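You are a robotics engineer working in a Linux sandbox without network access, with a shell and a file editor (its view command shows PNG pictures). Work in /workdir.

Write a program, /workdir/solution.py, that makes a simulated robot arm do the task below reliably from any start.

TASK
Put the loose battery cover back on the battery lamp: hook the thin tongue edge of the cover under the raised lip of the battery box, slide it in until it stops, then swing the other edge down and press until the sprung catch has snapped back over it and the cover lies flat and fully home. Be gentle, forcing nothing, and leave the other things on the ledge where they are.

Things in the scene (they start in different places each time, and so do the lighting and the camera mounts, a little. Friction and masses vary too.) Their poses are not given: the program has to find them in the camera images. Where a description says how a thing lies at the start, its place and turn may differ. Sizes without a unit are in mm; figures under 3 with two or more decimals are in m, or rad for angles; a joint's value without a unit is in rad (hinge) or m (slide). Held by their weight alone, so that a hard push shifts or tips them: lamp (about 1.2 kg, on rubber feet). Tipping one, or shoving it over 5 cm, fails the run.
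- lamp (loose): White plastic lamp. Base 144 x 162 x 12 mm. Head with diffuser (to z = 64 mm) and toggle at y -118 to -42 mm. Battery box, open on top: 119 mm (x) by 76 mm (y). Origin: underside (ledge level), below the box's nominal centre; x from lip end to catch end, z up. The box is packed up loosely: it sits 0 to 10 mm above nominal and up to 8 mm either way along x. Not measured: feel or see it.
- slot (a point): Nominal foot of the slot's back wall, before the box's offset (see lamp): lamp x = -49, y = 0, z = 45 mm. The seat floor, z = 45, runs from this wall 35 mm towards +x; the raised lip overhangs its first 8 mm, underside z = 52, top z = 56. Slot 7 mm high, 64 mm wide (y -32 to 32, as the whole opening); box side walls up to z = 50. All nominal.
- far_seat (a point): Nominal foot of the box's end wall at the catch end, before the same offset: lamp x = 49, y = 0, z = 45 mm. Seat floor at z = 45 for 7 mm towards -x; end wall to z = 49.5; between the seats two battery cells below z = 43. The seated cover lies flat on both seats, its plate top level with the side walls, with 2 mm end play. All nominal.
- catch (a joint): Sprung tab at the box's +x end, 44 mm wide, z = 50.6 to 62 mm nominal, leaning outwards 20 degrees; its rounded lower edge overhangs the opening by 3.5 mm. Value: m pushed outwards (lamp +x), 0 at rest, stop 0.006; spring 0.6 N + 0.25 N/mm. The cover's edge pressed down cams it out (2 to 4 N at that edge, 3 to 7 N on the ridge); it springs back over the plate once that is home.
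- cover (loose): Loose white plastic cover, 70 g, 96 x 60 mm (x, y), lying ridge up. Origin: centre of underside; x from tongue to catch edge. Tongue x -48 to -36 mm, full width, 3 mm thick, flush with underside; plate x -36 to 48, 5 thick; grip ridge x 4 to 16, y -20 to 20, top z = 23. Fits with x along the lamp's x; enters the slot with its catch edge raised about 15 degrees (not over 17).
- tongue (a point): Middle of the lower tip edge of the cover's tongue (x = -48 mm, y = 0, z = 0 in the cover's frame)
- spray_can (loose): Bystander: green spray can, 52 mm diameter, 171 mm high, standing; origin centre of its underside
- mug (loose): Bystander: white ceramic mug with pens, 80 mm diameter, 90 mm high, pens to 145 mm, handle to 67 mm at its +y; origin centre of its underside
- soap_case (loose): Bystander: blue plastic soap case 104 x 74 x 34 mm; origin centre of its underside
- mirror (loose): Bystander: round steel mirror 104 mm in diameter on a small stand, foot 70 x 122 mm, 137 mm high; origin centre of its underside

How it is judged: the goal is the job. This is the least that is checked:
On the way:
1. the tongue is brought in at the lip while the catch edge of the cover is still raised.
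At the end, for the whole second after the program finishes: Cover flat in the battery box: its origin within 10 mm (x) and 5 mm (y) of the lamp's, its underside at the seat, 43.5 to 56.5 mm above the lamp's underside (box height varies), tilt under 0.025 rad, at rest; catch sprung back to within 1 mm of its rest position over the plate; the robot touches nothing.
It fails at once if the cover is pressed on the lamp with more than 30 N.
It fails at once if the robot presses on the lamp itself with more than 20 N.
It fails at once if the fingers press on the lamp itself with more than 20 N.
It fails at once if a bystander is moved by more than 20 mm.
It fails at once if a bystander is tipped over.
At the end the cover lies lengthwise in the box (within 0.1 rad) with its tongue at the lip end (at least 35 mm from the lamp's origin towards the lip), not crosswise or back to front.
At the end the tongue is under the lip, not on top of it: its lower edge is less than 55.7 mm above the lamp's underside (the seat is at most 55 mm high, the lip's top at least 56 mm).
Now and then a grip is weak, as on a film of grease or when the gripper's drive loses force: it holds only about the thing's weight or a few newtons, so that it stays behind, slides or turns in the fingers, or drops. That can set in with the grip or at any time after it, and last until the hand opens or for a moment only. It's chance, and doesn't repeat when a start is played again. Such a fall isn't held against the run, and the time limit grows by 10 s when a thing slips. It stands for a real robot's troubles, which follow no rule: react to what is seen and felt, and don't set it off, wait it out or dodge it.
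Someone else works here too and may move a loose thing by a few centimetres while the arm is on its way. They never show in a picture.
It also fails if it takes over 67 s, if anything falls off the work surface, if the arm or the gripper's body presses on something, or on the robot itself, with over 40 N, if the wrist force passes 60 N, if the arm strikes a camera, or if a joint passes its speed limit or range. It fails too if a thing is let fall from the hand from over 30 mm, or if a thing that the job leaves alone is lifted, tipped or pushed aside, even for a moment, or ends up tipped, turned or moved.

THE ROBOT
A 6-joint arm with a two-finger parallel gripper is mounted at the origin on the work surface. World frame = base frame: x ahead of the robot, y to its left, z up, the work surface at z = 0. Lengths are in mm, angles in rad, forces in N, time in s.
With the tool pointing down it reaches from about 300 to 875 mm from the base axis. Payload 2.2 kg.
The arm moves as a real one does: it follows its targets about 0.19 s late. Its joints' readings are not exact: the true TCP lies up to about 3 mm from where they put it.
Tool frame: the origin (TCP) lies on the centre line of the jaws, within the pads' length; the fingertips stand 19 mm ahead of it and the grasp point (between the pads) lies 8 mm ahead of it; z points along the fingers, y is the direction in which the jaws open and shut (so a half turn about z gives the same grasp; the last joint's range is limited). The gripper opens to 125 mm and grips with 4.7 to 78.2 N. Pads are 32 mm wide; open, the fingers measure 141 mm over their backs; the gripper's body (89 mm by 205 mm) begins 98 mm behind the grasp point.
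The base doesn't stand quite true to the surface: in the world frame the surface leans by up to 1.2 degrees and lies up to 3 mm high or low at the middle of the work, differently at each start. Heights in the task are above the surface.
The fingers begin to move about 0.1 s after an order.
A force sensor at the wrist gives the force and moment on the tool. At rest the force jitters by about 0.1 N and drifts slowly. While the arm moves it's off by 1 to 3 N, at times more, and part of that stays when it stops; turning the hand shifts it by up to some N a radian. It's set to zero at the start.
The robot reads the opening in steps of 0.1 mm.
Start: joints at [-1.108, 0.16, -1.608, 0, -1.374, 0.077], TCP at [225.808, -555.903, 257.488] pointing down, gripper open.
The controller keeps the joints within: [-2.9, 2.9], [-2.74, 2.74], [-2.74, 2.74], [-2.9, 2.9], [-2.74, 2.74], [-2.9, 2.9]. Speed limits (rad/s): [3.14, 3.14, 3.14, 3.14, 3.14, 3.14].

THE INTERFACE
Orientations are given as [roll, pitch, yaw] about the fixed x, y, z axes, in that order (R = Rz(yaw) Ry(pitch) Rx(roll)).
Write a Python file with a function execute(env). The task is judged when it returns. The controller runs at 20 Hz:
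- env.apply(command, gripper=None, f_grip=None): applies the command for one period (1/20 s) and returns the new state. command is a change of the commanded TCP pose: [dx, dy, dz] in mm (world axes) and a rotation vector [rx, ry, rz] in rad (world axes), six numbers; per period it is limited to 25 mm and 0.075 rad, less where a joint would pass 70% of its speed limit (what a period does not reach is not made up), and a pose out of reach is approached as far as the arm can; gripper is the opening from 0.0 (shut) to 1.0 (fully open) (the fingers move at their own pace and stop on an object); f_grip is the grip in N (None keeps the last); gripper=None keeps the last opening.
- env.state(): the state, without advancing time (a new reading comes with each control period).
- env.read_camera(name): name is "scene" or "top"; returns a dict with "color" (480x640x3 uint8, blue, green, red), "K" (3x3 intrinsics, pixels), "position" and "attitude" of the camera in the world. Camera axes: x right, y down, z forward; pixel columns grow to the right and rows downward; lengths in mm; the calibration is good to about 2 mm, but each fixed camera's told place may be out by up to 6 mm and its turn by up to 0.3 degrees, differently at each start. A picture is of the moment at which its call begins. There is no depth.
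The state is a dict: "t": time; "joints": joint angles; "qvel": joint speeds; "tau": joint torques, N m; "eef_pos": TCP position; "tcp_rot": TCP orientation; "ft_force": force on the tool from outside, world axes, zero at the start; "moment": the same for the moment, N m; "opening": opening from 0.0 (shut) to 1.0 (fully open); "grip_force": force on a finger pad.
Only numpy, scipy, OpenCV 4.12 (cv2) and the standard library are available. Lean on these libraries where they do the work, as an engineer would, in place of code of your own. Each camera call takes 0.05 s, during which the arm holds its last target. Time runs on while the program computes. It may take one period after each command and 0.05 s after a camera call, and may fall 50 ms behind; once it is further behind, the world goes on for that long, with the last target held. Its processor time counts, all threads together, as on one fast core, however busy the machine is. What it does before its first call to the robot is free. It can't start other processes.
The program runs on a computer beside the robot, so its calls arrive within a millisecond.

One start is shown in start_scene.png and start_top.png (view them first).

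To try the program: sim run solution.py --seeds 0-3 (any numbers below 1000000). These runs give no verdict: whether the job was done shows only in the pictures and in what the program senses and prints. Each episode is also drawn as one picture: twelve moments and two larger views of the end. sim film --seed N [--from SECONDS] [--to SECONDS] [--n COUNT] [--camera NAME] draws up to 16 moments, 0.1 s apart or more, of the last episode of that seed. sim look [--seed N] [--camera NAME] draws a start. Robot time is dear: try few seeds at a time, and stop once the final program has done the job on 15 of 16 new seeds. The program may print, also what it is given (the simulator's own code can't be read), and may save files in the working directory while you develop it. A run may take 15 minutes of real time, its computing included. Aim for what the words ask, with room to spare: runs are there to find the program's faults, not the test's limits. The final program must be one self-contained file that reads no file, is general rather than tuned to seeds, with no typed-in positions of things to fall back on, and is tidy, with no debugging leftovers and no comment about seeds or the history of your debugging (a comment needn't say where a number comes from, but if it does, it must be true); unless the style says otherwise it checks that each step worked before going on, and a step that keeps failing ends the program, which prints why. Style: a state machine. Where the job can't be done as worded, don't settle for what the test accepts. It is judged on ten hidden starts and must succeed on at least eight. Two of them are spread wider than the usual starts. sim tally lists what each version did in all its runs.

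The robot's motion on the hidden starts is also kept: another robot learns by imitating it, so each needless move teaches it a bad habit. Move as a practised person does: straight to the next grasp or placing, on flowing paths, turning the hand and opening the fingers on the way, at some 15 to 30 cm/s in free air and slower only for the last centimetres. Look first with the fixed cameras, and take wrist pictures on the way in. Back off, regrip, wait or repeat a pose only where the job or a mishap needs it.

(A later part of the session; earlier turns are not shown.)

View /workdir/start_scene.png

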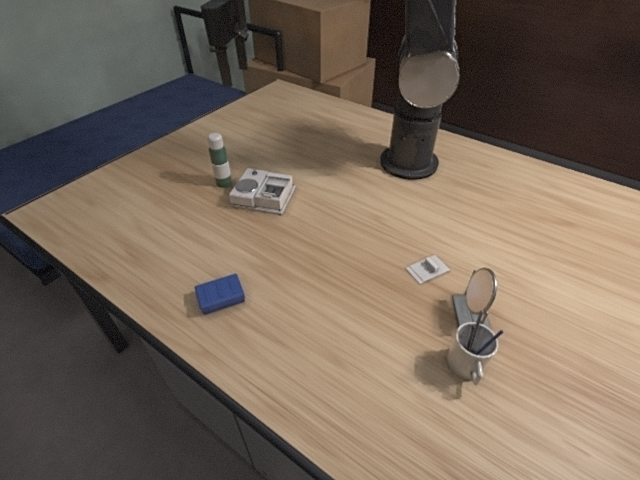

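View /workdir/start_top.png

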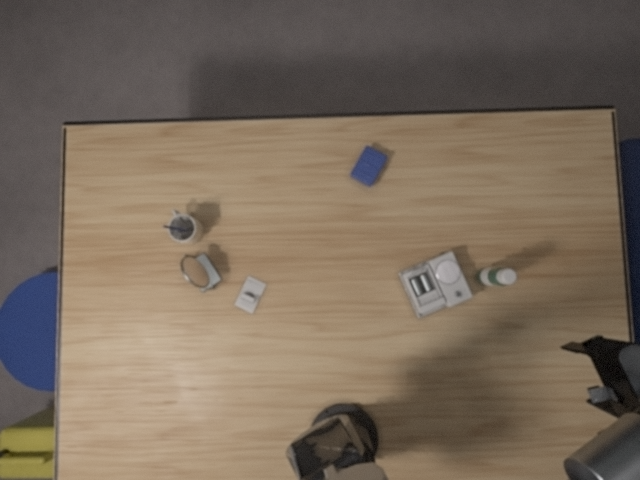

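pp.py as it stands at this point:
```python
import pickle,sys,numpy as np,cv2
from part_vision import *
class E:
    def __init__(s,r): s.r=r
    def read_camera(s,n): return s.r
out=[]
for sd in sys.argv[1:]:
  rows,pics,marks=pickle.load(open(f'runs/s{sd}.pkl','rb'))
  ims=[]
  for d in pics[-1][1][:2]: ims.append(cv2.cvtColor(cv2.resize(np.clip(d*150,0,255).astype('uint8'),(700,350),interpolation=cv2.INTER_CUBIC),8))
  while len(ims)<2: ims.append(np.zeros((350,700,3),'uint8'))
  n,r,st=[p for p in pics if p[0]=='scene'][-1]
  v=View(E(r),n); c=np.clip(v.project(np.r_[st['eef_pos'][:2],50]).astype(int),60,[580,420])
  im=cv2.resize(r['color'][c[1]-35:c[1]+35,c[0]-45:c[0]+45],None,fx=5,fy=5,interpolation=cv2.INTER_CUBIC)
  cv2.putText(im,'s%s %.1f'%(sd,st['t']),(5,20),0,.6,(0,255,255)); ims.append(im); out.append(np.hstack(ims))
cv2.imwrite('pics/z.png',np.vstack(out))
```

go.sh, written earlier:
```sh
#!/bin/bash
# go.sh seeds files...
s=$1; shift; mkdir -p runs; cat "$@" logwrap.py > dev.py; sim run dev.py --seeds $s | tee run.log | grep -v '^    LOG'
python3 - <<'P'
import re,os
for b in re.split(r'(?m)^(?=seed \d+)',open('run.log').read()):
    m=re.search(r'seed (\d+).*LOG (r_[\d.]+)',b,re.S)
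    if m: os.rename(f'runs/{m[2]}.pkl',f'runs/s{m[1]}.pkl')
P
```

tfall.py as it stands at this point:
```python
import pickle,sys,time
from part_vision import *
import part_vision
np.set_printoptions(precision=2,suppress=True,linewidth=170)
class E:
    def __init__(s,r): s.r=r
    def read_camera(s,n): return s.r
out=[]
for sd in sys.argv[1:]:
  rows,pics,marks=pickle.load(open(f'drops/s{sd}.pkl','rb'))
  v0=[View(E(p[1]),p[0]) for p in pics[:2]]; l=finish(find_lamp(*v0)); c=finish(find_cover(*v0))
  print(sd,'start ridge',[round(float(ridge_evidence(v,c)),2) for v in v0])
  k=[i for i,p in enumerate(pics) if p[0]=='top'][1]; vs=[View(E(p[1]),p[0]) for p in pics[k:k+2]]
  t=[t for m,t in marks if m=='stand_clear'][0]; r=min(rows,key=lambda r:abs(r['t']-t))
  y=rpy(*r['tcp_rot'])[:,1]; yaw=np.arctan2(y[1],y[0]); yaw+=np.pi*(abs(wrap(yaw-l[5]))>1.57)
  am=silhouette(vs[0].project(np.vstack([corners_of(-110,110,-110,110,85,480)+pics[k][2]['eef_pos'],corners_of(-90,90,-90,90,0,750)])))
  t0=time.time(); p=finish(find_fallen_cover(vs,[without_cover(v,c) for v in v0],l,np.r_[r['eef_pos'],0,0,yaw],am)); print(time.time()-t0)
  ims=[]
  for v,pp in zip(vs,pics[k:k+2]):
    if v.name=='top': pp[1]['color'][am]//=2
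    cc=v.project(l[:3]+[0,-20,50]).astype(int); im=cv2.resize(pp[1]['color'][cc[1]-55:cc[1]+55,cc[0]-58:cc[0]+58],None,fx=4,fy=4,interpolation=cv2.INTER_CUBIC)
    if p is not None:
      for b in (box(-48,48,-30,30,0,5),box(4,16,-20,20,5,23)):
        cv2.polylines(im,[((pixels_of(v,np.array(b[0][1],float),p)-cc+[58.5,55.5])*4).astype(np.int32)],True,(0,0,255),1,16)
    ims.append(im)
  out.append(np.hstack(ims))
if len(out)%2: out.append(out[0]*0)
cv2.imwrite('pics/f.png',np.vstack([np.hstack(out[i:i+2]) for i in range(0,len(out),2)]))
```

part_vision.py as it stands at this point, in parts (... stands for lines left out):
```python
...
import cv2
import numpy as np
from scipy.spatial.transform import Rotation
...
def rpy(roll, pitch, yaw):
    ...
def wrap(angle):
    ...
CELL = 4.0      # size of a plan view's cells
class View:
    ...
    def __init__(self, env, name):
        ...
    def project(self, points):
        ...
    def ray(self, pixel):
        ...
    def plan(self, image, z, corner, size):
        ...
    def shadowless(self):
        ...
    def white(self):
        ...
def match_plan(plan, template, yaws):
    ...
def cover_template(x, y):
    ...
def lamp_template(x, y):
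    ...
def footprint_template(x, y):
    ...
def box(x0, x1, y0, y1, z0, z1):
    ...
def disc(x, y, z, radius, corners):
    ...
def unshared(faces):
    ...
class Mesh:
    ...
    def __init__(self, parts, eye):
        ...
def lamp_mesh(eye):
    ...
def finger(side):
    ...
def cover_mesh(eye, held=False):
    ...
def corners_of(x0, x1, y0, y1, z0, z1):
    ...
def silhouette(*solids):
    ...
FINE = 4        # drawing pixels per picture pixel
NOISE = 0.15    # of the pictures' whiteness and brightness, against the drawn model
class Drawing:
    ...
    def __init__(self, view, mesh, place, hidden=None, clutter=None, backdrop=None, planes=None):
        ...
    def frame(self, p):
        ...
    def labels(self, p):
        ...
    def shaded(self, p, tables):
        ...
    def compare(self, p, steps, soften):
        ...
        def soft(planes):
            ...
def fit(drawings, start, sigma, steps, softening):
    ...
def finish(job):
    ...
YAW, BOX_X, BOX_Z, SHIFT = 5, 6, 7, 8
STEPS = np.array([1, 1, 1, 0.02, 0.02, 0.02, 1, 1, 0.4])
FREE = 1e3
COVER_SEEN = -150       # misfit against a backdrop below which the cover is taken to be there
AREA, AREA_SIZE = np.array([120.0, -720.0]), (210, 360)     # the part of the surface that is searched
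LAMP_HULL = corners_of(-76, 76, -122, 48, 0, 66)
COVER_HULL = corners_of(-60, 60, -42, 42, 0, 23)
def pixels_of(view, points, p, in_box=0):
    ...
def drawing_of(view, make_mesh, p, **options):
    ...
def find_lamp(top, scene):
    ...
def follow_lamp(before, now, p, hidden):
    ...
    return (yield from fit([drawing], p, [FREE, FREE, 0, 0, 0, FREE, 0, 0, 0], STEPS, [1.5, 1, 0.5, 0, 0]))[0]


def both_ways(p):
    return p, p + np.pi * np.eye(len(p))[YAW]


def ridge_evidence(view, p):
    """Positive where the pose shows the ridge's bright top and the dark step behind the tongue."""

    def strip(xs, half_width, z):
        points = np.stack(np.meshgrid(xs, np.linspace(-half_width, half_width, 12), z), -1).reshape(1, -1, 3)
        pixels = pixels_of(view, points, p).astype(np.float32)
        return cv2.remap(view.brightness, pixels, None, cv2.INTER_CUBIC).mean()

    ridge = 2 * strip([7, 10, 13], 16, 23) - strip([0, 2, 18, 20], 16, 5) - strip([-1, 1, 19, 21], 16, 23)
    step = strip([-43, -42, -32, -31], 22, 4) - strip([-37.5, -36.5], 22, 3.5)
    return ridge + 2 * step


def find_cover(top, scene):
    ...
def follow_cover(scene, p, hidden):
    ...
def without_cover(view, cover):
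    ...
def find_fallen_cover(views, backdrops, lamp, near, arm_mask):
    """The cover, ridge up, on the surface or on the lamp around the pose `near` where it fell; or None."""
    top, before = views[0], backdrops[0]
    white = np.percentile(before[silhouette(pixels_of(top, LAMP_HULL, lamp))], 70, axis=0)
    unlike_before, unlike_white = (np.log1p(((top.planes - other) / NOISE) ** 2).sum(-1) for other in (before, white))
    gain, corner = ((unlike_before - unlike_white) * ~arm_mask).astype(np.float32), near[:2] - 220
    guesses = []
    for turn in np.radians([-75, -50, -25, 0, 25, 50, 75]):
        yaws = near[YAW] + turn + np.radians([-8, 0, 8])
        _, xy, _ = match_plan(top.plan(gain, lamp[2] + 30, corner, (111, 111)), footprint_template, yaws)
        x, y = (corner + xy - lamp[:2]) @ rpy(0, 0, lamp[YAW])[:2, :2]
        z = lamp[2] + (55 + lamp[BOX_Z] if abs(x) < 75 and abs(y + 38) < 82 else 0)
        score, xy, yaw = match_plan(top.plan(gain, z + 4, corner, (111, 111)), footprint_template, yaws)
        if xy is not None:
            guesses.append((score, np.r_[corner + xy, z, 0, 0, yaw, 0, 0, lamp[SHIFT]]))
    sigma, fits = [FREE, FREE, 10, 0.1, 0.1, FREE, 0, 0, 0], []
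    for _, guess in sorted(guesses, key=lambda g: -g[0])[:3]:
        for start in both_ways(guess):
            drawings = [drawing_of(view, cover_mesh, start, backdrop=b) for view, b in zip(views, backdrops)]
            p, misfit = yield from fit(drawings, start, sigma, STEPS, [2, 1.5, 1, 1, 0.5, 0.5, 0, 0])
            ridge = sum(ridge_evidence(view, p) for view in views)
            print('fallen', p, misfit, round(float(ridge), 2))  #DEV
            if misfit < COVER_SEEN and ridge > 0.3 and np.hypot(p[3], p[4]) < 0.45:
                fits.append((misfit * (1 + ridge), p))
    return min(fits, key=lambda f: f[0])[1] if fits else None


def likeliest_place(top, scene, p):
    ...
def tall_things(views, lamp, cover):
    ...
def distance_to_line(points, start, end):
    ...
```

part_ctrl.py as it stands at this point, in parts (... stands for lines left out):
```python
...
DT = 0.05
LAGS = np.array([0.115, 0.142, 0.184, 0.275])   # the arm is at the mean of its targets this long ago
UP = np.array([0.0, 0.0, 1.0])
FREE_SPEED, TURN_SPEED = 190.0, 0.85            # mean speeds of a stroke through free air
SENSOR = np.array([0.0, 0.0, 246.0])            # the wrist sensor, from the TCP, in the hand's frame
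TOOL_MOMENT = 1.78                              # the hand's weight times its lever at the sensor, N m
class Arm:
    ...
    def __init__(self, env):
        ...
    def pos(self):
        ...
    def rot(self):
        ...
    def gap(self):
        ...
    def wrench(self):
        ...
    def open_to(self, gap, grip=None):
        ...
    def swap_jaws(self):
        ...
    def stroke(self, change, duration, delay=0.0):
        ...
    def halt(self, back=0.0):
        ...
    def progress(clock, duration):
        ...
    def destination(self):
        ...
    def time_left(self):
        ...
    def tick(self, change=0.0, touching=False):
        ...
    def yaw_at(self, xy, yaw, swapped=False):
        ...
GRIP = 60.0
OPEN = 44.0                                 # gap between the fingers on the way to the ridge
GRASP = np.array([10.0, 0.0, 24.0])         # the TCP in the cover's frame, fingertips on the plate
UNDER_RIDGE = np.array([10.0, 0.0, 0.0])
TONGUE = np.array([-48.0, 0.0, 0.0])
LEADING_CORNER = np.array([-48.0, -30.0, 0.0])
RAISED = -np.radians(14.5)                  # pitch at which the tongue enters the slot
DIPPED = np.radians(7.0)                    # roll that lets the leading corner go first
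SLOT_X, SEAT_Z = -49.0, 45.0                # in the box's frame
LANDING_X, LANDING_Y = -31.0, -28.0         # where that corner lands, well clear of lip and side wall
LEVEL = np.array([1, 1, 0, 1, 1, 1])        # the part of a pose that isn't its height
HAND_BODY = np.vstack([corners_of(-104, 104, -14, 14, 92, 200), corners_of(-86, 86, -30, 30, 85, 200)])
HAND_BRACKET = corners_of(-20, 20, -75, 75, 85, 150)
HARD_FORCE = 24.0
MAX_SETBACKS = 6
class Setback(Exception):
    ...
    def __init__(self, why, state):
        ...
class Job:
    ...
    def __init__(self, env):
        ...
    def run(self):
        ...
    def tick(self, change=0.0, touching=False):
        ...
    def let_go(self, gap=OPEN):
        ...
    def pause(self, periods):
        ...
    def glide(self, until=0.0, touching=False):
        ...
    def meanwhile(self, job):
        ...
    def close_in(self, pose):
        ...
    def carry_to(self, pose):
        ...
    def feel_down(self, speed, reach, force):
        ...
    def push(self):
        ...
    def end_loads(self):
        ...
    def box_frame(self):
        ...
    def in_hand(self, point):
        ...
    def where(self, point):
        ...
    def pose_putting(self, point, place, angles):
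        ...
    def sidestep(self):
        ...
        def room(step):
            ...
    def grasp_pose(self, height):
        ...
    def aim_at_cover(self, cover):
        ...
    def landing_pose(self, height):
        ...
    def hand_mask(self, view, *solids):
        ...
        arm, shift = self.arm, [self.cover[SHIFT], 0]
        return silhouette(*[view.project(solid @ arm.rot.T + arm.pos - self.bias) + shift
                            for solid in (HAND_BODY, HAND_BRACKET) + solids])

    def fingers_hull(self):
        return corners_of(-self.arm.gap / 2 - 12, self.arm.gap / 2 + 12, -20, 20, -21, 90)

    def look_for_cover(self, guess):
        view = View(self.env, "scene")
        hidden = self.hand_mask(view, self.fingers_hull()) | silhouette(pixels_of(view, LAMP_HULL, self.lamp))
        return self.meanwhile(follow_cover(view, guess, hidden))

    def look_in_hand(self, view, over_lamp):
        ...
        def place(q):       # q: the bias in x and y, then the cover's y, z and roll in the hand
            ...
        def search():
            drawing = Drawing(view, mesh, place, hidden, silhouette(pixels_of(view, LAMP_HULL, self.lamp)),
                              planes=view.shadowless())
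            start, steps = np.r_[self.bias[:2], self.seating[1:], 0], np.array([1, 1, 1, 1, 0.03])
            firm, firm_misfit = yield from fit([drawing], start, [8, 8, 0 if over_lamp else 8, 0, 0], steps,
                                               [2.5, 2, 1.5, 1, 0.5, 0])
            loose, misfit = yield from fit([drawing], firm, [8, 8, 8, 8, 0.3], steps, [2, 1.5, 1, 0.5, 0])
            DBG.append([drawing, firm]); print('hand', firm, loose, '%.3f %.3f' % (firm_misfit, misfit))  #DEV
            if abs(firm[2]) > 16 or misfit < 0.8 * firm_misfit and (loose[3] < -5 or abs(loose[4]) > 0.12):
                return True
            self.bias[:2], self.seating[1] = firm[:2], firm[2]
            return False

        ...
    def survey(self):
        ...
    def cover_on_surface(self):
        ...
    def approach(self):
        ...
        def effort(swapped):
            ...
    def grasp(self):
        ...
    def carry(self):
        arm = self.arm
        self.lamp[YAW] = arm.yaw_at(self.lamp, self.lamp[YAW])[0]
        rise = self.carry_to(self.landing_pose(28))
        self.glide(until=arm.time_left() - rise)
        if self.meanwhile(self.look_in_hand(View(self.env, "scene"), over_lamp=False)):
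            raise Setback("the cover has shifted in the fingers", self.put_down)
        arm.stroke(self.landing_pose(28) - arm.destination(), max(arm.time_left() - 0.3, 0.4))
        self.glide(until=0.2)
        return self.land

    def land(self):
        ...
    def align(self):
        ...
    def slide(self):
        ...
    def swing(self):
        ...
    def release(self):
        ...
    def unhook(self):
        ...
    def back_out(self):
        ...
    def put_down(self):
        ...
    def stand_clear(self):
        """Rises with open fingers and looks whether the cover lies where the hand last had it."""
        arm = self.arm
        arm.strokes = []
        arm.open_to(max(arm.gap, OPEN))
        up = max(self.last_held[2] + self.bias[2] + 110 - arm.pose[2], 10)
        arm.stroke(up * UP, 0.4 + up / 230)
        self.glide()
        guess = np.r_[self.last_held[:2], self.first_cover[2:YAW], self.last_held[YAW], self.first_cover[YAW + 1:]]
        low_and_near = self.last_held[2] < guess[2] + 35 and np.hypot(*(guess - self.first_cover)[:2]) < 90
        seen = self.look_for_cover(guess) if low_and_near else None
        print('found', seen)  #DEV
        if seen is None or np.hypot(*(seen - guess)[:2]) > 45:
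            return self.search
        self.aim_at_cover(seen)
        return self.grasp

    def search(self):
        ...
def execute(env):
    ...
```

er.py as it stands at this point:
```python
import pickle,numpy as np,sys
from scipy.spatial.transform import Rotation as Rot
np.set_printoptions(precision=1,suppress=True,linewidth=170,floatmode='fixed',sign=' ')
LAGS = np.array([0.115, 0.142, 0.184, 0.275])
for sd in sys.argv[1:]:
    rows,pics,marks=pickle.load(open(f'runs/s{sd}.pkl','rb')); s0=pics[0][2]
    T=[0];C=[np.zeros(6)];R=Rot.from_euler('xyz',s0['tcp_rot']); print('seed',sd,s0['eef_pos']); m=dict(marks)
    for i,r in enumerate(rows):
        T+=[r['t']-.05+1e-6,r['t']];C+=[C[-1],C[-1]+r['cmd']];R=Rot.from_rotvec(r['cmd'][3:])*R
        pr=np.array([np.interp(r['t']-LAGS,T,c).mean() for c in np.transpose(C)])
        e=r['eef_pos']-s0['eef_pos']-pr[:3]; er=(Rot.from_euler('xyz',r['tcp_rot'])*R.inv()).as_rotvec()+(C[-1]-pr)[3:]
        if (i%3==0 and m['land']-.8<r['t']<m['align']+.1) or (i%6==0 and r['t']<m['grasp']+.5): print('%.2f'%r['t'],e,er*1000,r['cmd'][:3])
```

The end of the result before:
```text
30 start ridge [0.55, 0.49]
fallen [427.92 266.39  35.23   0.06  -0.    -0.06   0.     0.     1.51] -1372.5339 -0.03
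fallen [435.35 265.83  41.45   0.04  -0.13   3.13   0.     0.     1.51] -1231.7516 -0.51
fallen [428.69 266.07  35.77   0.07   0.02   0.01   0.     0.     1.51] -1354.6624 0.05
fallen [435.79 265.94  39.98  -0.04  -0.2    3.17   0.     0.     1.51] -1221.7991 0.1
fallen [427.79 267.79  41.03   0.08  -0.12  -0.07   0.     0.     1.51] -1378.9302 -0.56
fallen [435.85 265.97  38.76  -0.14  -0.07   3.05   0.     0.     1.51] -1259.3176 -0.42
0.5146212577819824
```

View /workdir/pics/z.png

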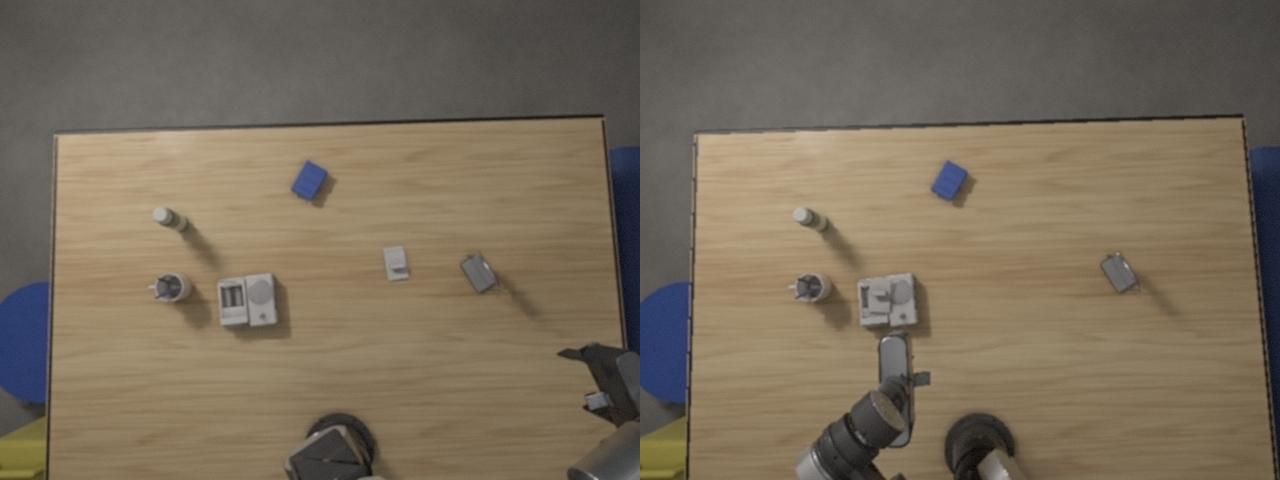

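```bash
cd /workdir; sed 's/ridge > 0.3/ridge > -9/' part_vision.py > pv2.py; sed 's/from part_vision/from pv2/; s/^  ims=\[\]/  print(l,p); ims=[]/' tfall.py > tf2.py; OPENBLAS_NUM_THREADS=1 python3 tf2.py 30 | tail -1
```

View /workdir/pics/f.png

```text
[418.43 288.67 -12.05  -0.01  -0.02   0.09   3.84   1.44   1.51] [428.69 266.07  35.77   0.07   0.02   0.01   0.     0.     1.51]
```

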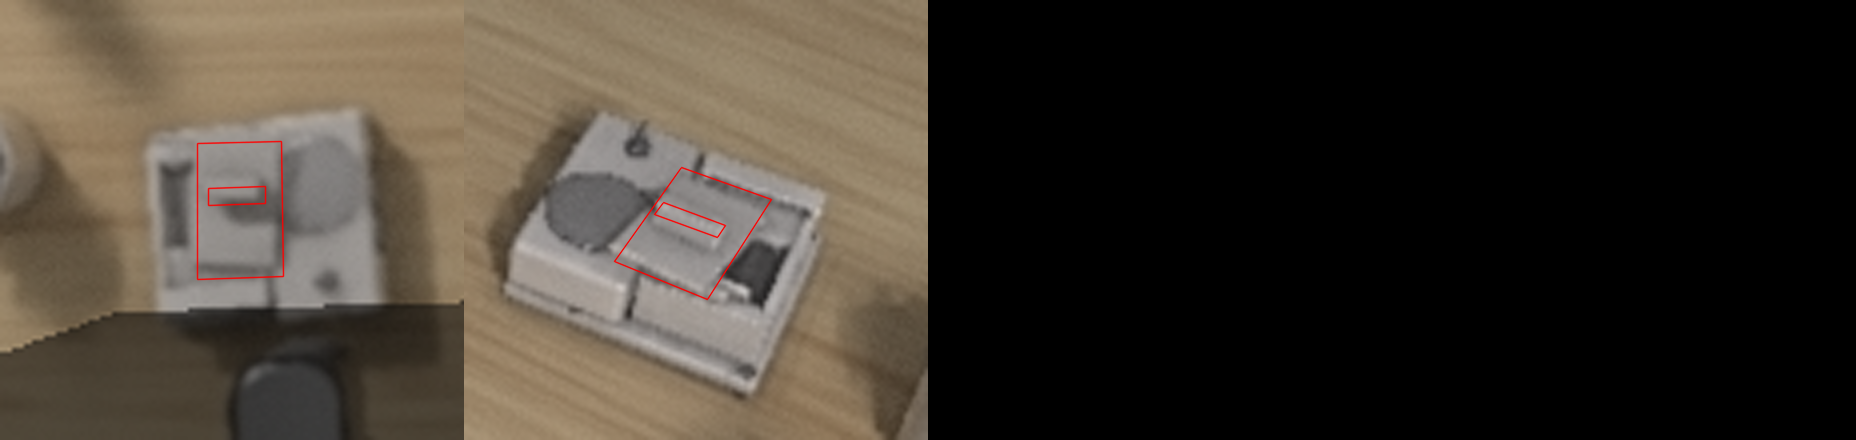

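```bash
cd /workdir; python3 - <<'E'
s=open('part_vision.py').read()
s=s.replace("""            ridge = sum(ridge_evidence(view, p) for view in views)
""","""            nearby = [p + np.r_[rpy(*p[3:6]) @ [x, 0, z], np.zeros(6)] for x in (0, -4, 4, -8, 8) for z in (0, 4)]
            ridge, p = max(((sum(ridge_evidence(view, q) for view in views), q) for q in nearby), key=lambda r: r[0])
""").replace("ridge > 0.3 and","ridge > 0.4 and")
s=s.replace("def ridge_evidence(view, p):","def ridge_evidence(view, p):")
open('part_vision.py','w').write(s)
s=open('part_ctrl.py').read()
s=s.replace("""        self.glide(until=arm.time_left() - rise)
""","""        self.glide(until=arm.time_left() - rise)
        latest = 0.5 * arm.time_left() + 0.35
        while arm.time_left() > latest and not self.fingers_in_sight():
            self.tick()
""")
s=s.replace("    def look_for_cover(","""    def fingers_in_sight(self):
        x, y, z = (self.first_scene.pos - self.arm.pos) @ self.arm.rot
        return abs(y) > 0.5 * abs(x) or z < 0.7 * abs(x)

    def look_for_cover(""")
s=s.replace("""            drawing = Drawing(view, mesh, place, hidden, silhouette(pixels_of(view, LAMP_HULL, self.lamp)),
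                              planes=view.shadowless())
""","""            clutter = silhouette(pixels_of(view, LAMP_HULL, self.lamp)) | (self.backdrops[1][..., 0] > 0.25)
            drawing = Drawing(view, mesh, place, hidden, clutter, planes=view.shadowless())
""").replace("misfit < 0.8 * firm_misfit","misfit < 0.72 * firm_misfit")
open('part_ctrl.py','w').write(s)
E
OPENBLAS_NUM_THREADS=1 python3 tfall.py 30 27 15 16 17 21 28 31 | cut -c1-110
cat > tl.py <<'E'
# lamp moved between the first and the last picture: fake it by shifting the first picture
import pickle
from part_vision import *
np.set_printoptions(precision=2,suppress=True,linewidth=170)
class E:
    def __init__(s,r): s.r=r
    def read_camera(s,n): return s.r
for sd in (10,12,15,22,23,24):
    rows,pics,marks=pickle.load(open(f'runs/s{sd}.pkl','rb')); v0=[View(E(p[1]),p[0]) for p in pics[:2]]; l=finish(find_lamp(*v0))
    _,r,st=pics[4]; v=View(E(r),'scene'); R=rpy(*st['tcp_rot'])@np.array([[0,1,0],[1,0,0],[0,0,-1.]]); R=R@np.diag([1,1,1] if R[0,0]>0 else [-1,-1,1])
    hid=silhouette(*[v.project(s@R.T+st['eef_pos']) for s in (corners_of(-104,104,-30,30,85,200),corners_of(-18,18,-20,20,-21,90),corners_of(-62,42,-34,34,-26,-16))])
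    for d in ([30,-20],[-15,35]):
        q=l+np.r_[d,0,0,0,0.05,0,0,0]; mid=np.array([0,-37,40.]); sh=pixels_of(v,mid,q)-pixels_of(v,mid,l)
        b=View(E(dict(pics[1][1],color=cv2.warpAffine(pics[1][1]['color'],np.c_[np.eye(2),sh],(640,480)))),'scene')
        print(sd,(finish(follow_lamp(b,v,q,hid))-l)[[0,1,5]],end='  ')
    print()
E
python3 tl.py
```

View /workdir/pics/f.png

```text
30 start ridge [0.55, 0.49]
fallen [435.91 265.89  35.26   0.06  -0.    -0.06   0.     0.     1.51] -1372.5339 0.47
fallen [427.42 265.91  42.49   0.04  -0.13   3.13   0.     0.     1.51] -1231.7516 0.23
fallen [436.69 266.11  35.58   0.07   0.02   0.01   0.     0.     1.51] -1354.6624 0.4
fallen [440.51 265.89  43.09  -0.04  -0.2    3.17   0.     0.     1.51] -1221.7991 0.1
fallen [435.71 267.23  41.99   0.08  -0.12  -0.07   0.     0.     1.51] -1378.9302 0.43
fallen [427.9  266.69  39.36  -0.14  -0.07   3.05   0.     0.     1.51] -1259.3176 0.25
0.41686320304870605
27 start ridge [0.65, 0.77]
fallen [ 516.61 -146.41   54.24    0.05   -0.18   -0.17    0.      0.      2.3 ] -1246.5836 1.07
fallen [ 517.57 -146.22   55.19   -0.02    0.33    2.98    0.      0.      2.3 ] -1076.4899 0.05
fallen [ 516.59 -146.33   54.49    0.05   -0.17   -0.17    0.      0.      2.3 ] -1248.7152 1.06
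fallen [ 511.68 -144.78   60.72    0.01    0.25    2.99    0.      0.      2.3 ] -1090.3026 0.02
fallen [ 516.75 -146.11   53.9     0.03   -0.18   -0.17    0.      0.      2.3 ] -1238.0503 1.07
fallen [ 515.1  -146.28   50.92    0.05    0.4     3.01    0.      0.      2.3 ] -1074.7423 0.09
0.3775010108947754
15 start ridge [0.43, 0.31]
fallen [515.44 109.86  56.42   0.04  -0.15  -0.44   0.     0.    -0.31] -1431.9922 0.72
fallen [525.31 103.83  58.77  -0.05   0.06   2.68   0.     0.    -0.31] -1225.898 0.27
fallen [515.28 109.73  56.07   0.04  -0.15  -0.44   0.     0.    -0.31] -1424.0305 0.7
fallen [517.28 109.29  57.69  -0.05   0.22   2.75   0.     0.    -0.31] -1248.4846 0.27
fallen [516.74 109.92  57.43   0.05  -0.16  -0.44   0.     0.    -0.31] -1412.0597 0.76
fallen [525.55 103.89  60.45  -0.06   0.08   2.71   0.     0.    -0.31] -1251.3684 0.26
0.41437363624572754
16 start ridge [0.48, 0.68]
fallen [664.62 -89.39  44.24  -0.05  -0.15  -0.19   0.     0.     2.58] -1320.1514 0.69
fallen [677.07 -91.95  48.21   0.01  -0.03   2.92   0.     0.     2.58] -1253.1318 0.33
fallen [664.73 -89.41  45.08  -0.09  -0.15  -0.2    0.     0.     2.58] -1321.7319 0.72
fallen [677.12 -91.91  48.04   0.01  -0.04   2.92   0.     0.     2.58] -1252.5569 0.36
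fallen [664.19 -89.87  43.82  -0.07  -0.15  -0.19   0.     0.     2.58] -1316.3838 0.67
fallen [661.56 -87.34  53.93   0.26   0.18   2.95   0.     0.     2.58] -1237.4451 0.18
0.4135761260986328
17 start ridge [0.35, 0.1]
fallen [556.06  78.49  49.35  -0.    -0.03   6.4    0.     0.    -4.24] -1345.0769 1.05
fallen [565.57  79.65  55.56   0.06   0.12   9.58   0.     0.    -4.24] -1048.4817 0.17
fallen [555.91  79.55  46.27   0.02  -0.01   6.38   0.     0.    -4.24] -1250.9675 1.07
fallen [568.39  81.57  58.25   0.15   0.16   9.59   0.     0.    -4.24] -1005.7048 0.32
fallen [556.13  78.51  45.22   0.    -0.04   6.4    0.     0.    -4.24] -1344.0276 1.05
fallen [557.18  77.94  48.33   0.1    0.15   9.58   0.     0.    -4.24] -1064.4808 0.17
0.43076610565185547
21 start ridge [0.43, 0.44]
fallen [512.92 222.51  68.01  -0.01  -0.17  -0.38   0.     0.    -1.23] -1590.0125 0.94
fallen [515.29 222.72  69.12   0.11   0.38   2.79   0.     0.    -1.23] -1250.0376 0.18
fallen [512.83 222.65  68.49  -0.    -0.15  -0.39   0.     0.    -1.23] -1584.4336 0.93
fallen [517.83 220.36  55.9   -0.04   0.23   2.73   0.     0.    -1.23] -1249.7167 0.8
fallen [513.15 222.68  67.95   0.01  -0.17  -0.39   0.     0.    -1.23] -1587.442 0.92
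fallen [516.01 222.86  70.33   0.12   0.37   2.8    0.     0.    -1.23] -1245.5984 0.17
0.42781782150268555
28 start ridge [0.24, 0.46]
fallen [611.11  74.41  56.83  -0.17  -0.09   5.69   0.     0.     0.24] -1043.8035 1.34
fallen [603.43  79.61  59.95   0.09   0.14   8.84   0.     0.     0.24] -832.8825 0.25
fallen [608.3   75.74  55.5   -0.13  -0.08   5.7    0.     0.     0.24] -1038.4482 1.35
fallen [603.19  79.56  56.28  -0.04   0.18   8.83   0.     0.     0.24] -822.29333 0.32
fallen [582.69  67.83  45.55   0.07  -0.27   7.13   0.     0.     0.24] -564.80615 0.37
fallen [592.34  77.61  46.12  -0.2    0.25  10.35   0.     0.     0.24] -596.3316 -0.01
0.5447862148284912
31 start ridge [0.47, 0.24]
fallen [ 604.21 -144.72   73.35    0.01   -0.15    6.38    0.      0.      0.08] -1326.7651 0.54
fallen [ 601.97 -144.07   74.9     0.      0.29    9.57    0.      0.      0.08] -1209.5999 0.13
fallen [ 607.6  -144.54   77.72    0.02   -0.16    6.38    0.      0.      0.08] -1328.4177 0.55
fallen [ 604.54 -143.02   79.24    0.02    0.2     9.55    0.      0.      0.08] -1215.824 0.03
fallen [ 607.67 -144.65   77.02    0.01   -0.17    6.39    0.      0.      0.08] -1330.3838 0.58
fallen [ 604.55 -143.01   79.14    0.01    0.21    9.55    0.      0.      0.08] -1215.8723 0.04
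0.7324609756469727
10 [0.35 0.   0.  ]  10 [ 0.27 -0.12  0.  ]  
12 [ 0.07  0.22 -0.  ]  12 [-0.06  0.22 -0.  ]  
15 [-0.12 -0.37 -0.  ]  15 [-0.3  -0.29 -0.  ]  
22 [ 0.56 -0.14  0.01]  22 [ 0.63 -0.14  0.01]  
23 [ 0.12 -0.34  0.  ]  23 [ 0.16 -0.36  0.  ]  
24 [ 0.44 -0.33  0.01]  24 [ 0.47 -0.39  0.01]
```

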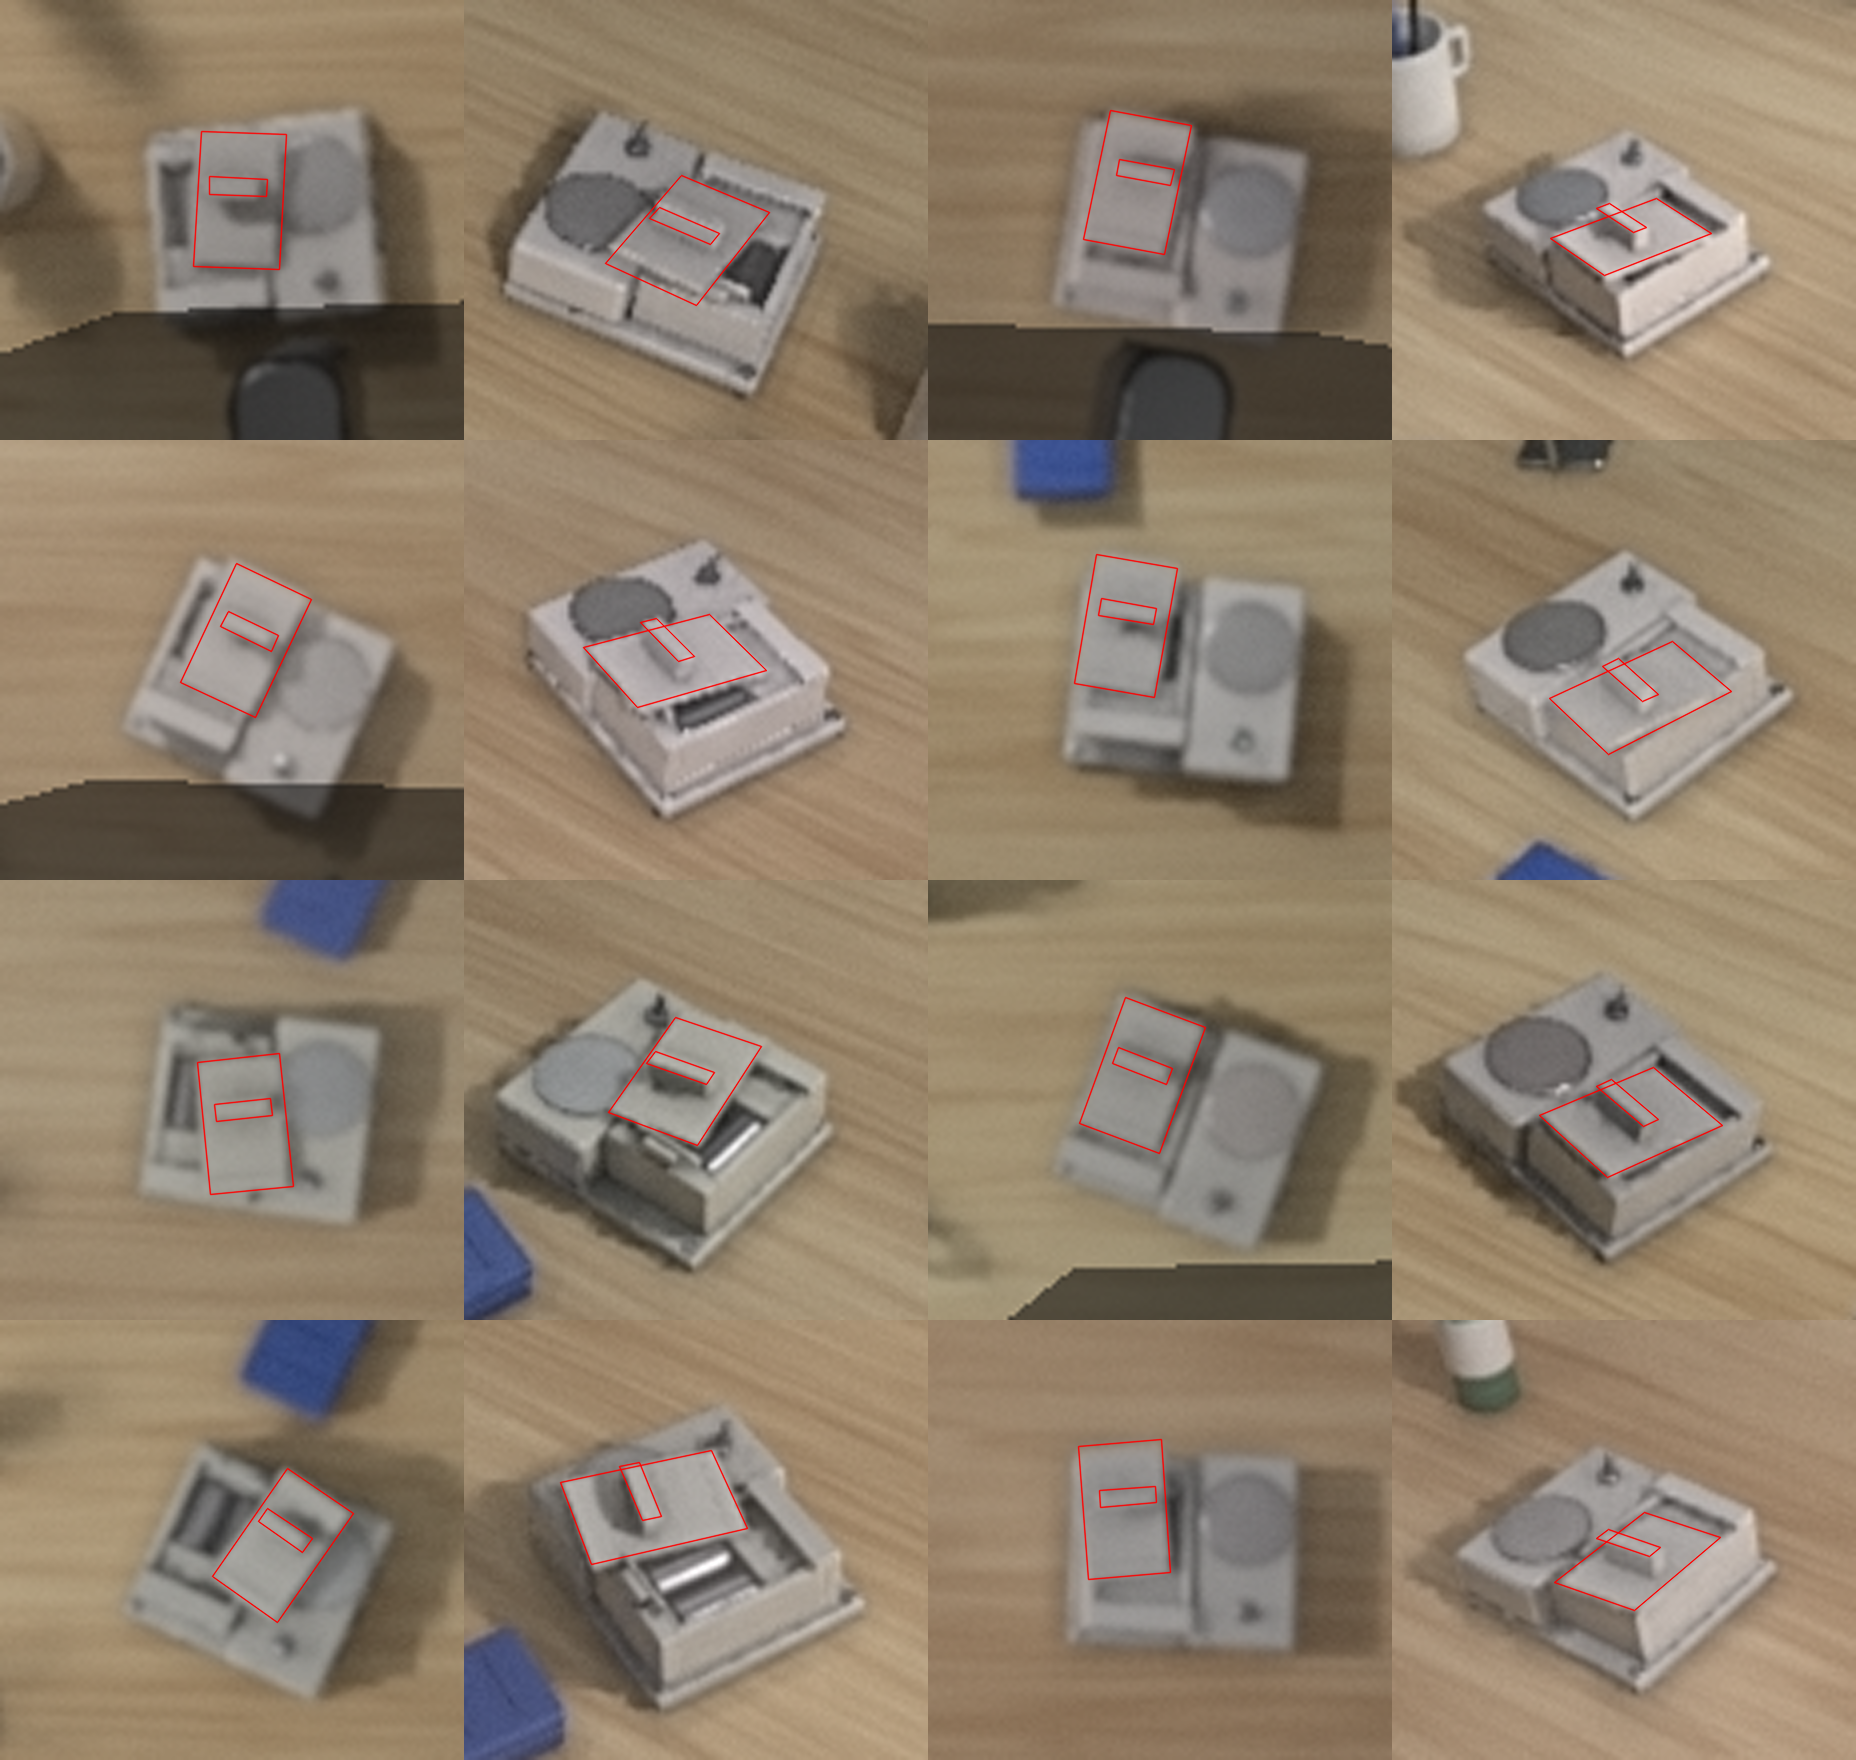

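```bash
cd /workdir; sed -i 's/ridge > 0.4 and/ridge > 0.35 and/' part_vision.py; sed -i 's/guess\[2\] + 35 and/guess[2] + 45 and/' part_ctrl.py
mk(){ cat > part_weak.py <<E

_tick=Job.tick
def _t(self,change=0.0,touching=False):
    st,t0=LOG.marks[-1]
    if st=='$1' and self.arm.state['t']>t0+$2 and self.holding and not getattr(self,'weak',0):
        self.weak=1; print('WEAK',self.arm.state['t']); self.arm.open_to(12.6)
    if getattr(self,'weak',0)==1 and self.holding:
        if not hasattr(self,'z0'): self.z0=self.arm.pos[2]; self.tw=self.arm.state['t']
        if self.arm.pos[2]>self.z0+22 and st!='carry' or st=='carry' and self.arm.state['t']>self.tw+.3: self.weak=2; self.arm.open_to(0)
    _tick(self,change,touching)
Job.tick=_t
E
./go.sh $3 part_vision.py part_ctrl.py part_dbg.py part_weak.py | grep -v -E "drawn|^    (L|C|fallen|hand) "; }
mk align 0.1 33; mk slide 0.1 34; mk swing 0.3 35; mk carry 0.95 36; mk align 1.2 37; python3 pp.py 33 34 35 36 37
```

View /workdir/pics/z.png

```text
seed 33: ran (41.74 s, 0.49 s of it while the program computed)
  peaks (forces smoothed over 0.04 s; joint_speed as a share of its limit): {'wrist_N': 10.29, 'joint_speed': 0.3}; upsets: ['cover was moved 18 mm at 4.3 s']
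  printed:
    C2 [18.11  2.53  0.    0.    0.    0.01  0.    0.    0.  ]
    touch [-0.2  -0.01 -0.78] 0
    land [0.06 0.4  1.16]
    WEAK 11.2167
    12.9 s, align: the tongue didn't meet the side wall
    13.6 s, back_out: the cover slipped out of the fingers
    found None
    touch [ 0.1   0.25 -1.02] 0
    found [562.37 234.92  -0.96   0.     0.     1.42   0.     0.     0.64]
    touch [-0.06 -0.26 -1.34] 0
    land [ 0.09  0.37 -0.21]
    wall [-30.9  -38.08  46.73]
    slot [-2.77 -5.43  0.69]
    home 56 pitch 0.052 proud -0.5 [2.5  7.65] [  1.5   -0.71 -10.15]
    check -766.6046
    40.4 s: the cover is home.
1 run
seed 34: ran (16.55 s, 0.3 s of it while the program computed)
  peaks (forces smoothed over 0.04 s; joint_speed as a share of its limit): {'wrist_N': 11.79, 'joint_speed': 0.3}
  printed:
    touch [-0.11  0.1  -1.86] 0
    land [ 0.1  -0.04  0.79]
    wall [-32.42 -30.56  45.58]
    WEAK 10.2
    slot [-3.53  1.48 -0.41]
    home 45 pitch -0.001 proud 0.0 [4.2  7.62] [  2.88  -0.08 -11.82]
    check -1007.24927
    15.2 s: the cover is home.
1 run
seed 35: ran (18.34 s, 0.29 s of it while the program computed)
  peaks (forces smoothed over 0.04 s; joint_speed as a share of its limit): {'wrist_N': 13.94, 'joint_speed': 0.23}; upsets: ['cover was moved 22 mm at 2.9 s']
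  printed:
    C2 [  3.5  -21.81   0.     0.     0.     0.     0.     0.     0.  ]
    touch [-0.06 -0.1  -0.35] 0
    land [ 0.1   0.45 -0.72]
    wall [-29.99 -33.18  46.57]
    slot [-0.58 -0.3   0.98]
    WEAK 13.3417
    home 59 pitch 0.065 proud -0.6 [4.66 6.22] [ -0.51  -1.13 -10.88]
    check -687.05615
    17.0 s: the cover is home.
1 run
seed 36: ran (25.47 s, 0.52 s of it while the program computed)
  peaks (forces smoothed over 0.04 s; joint_speed as a share of its limit): {'wrist_N': 11.77, 'joint_speed': 0.39}
  printed:
    touch [-0.13 -0.25  4.25] 0
    WEAK 5.8167
    6.3 s, carry: the cover slipped out of the fingers
    found None
    touch [-0.1   0.18  0.48] 0
    land [0.02 0.31 1.78]
    wall [-32.41 -33.56  46.27]
    slot [-3.7  -1.72  0.6 ]
    home 55 pitch 0.035 proud -1.0 [1.02 8.29] [ 0.84  0.65 -9.31]
    check -1645.3385
    24.1 s: the cover is home.
1 run
seed 37: ran (18.89 s, 0.29 s of it while the program computed)
  peaks (forces smoothed over 0.04 s; joint_speed as a share of its limit): {'wrist_N': 9.41, 'joint_speed': 0.63}
  printed:
    touch [-0.14 -0.09  0.39] 0
    land [-0.05  0.15  1.07]
    wall [-32.63 -31.89  46.3 ]
    slot [-5.65  0.7   0.21]
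    home 56 pitch 0.036 proud -1.1 [1.11 8.23] [ 1.03 -0.93 -9.34]
    check -661.5243
    17.5 s: the cover is home.
1 run
```

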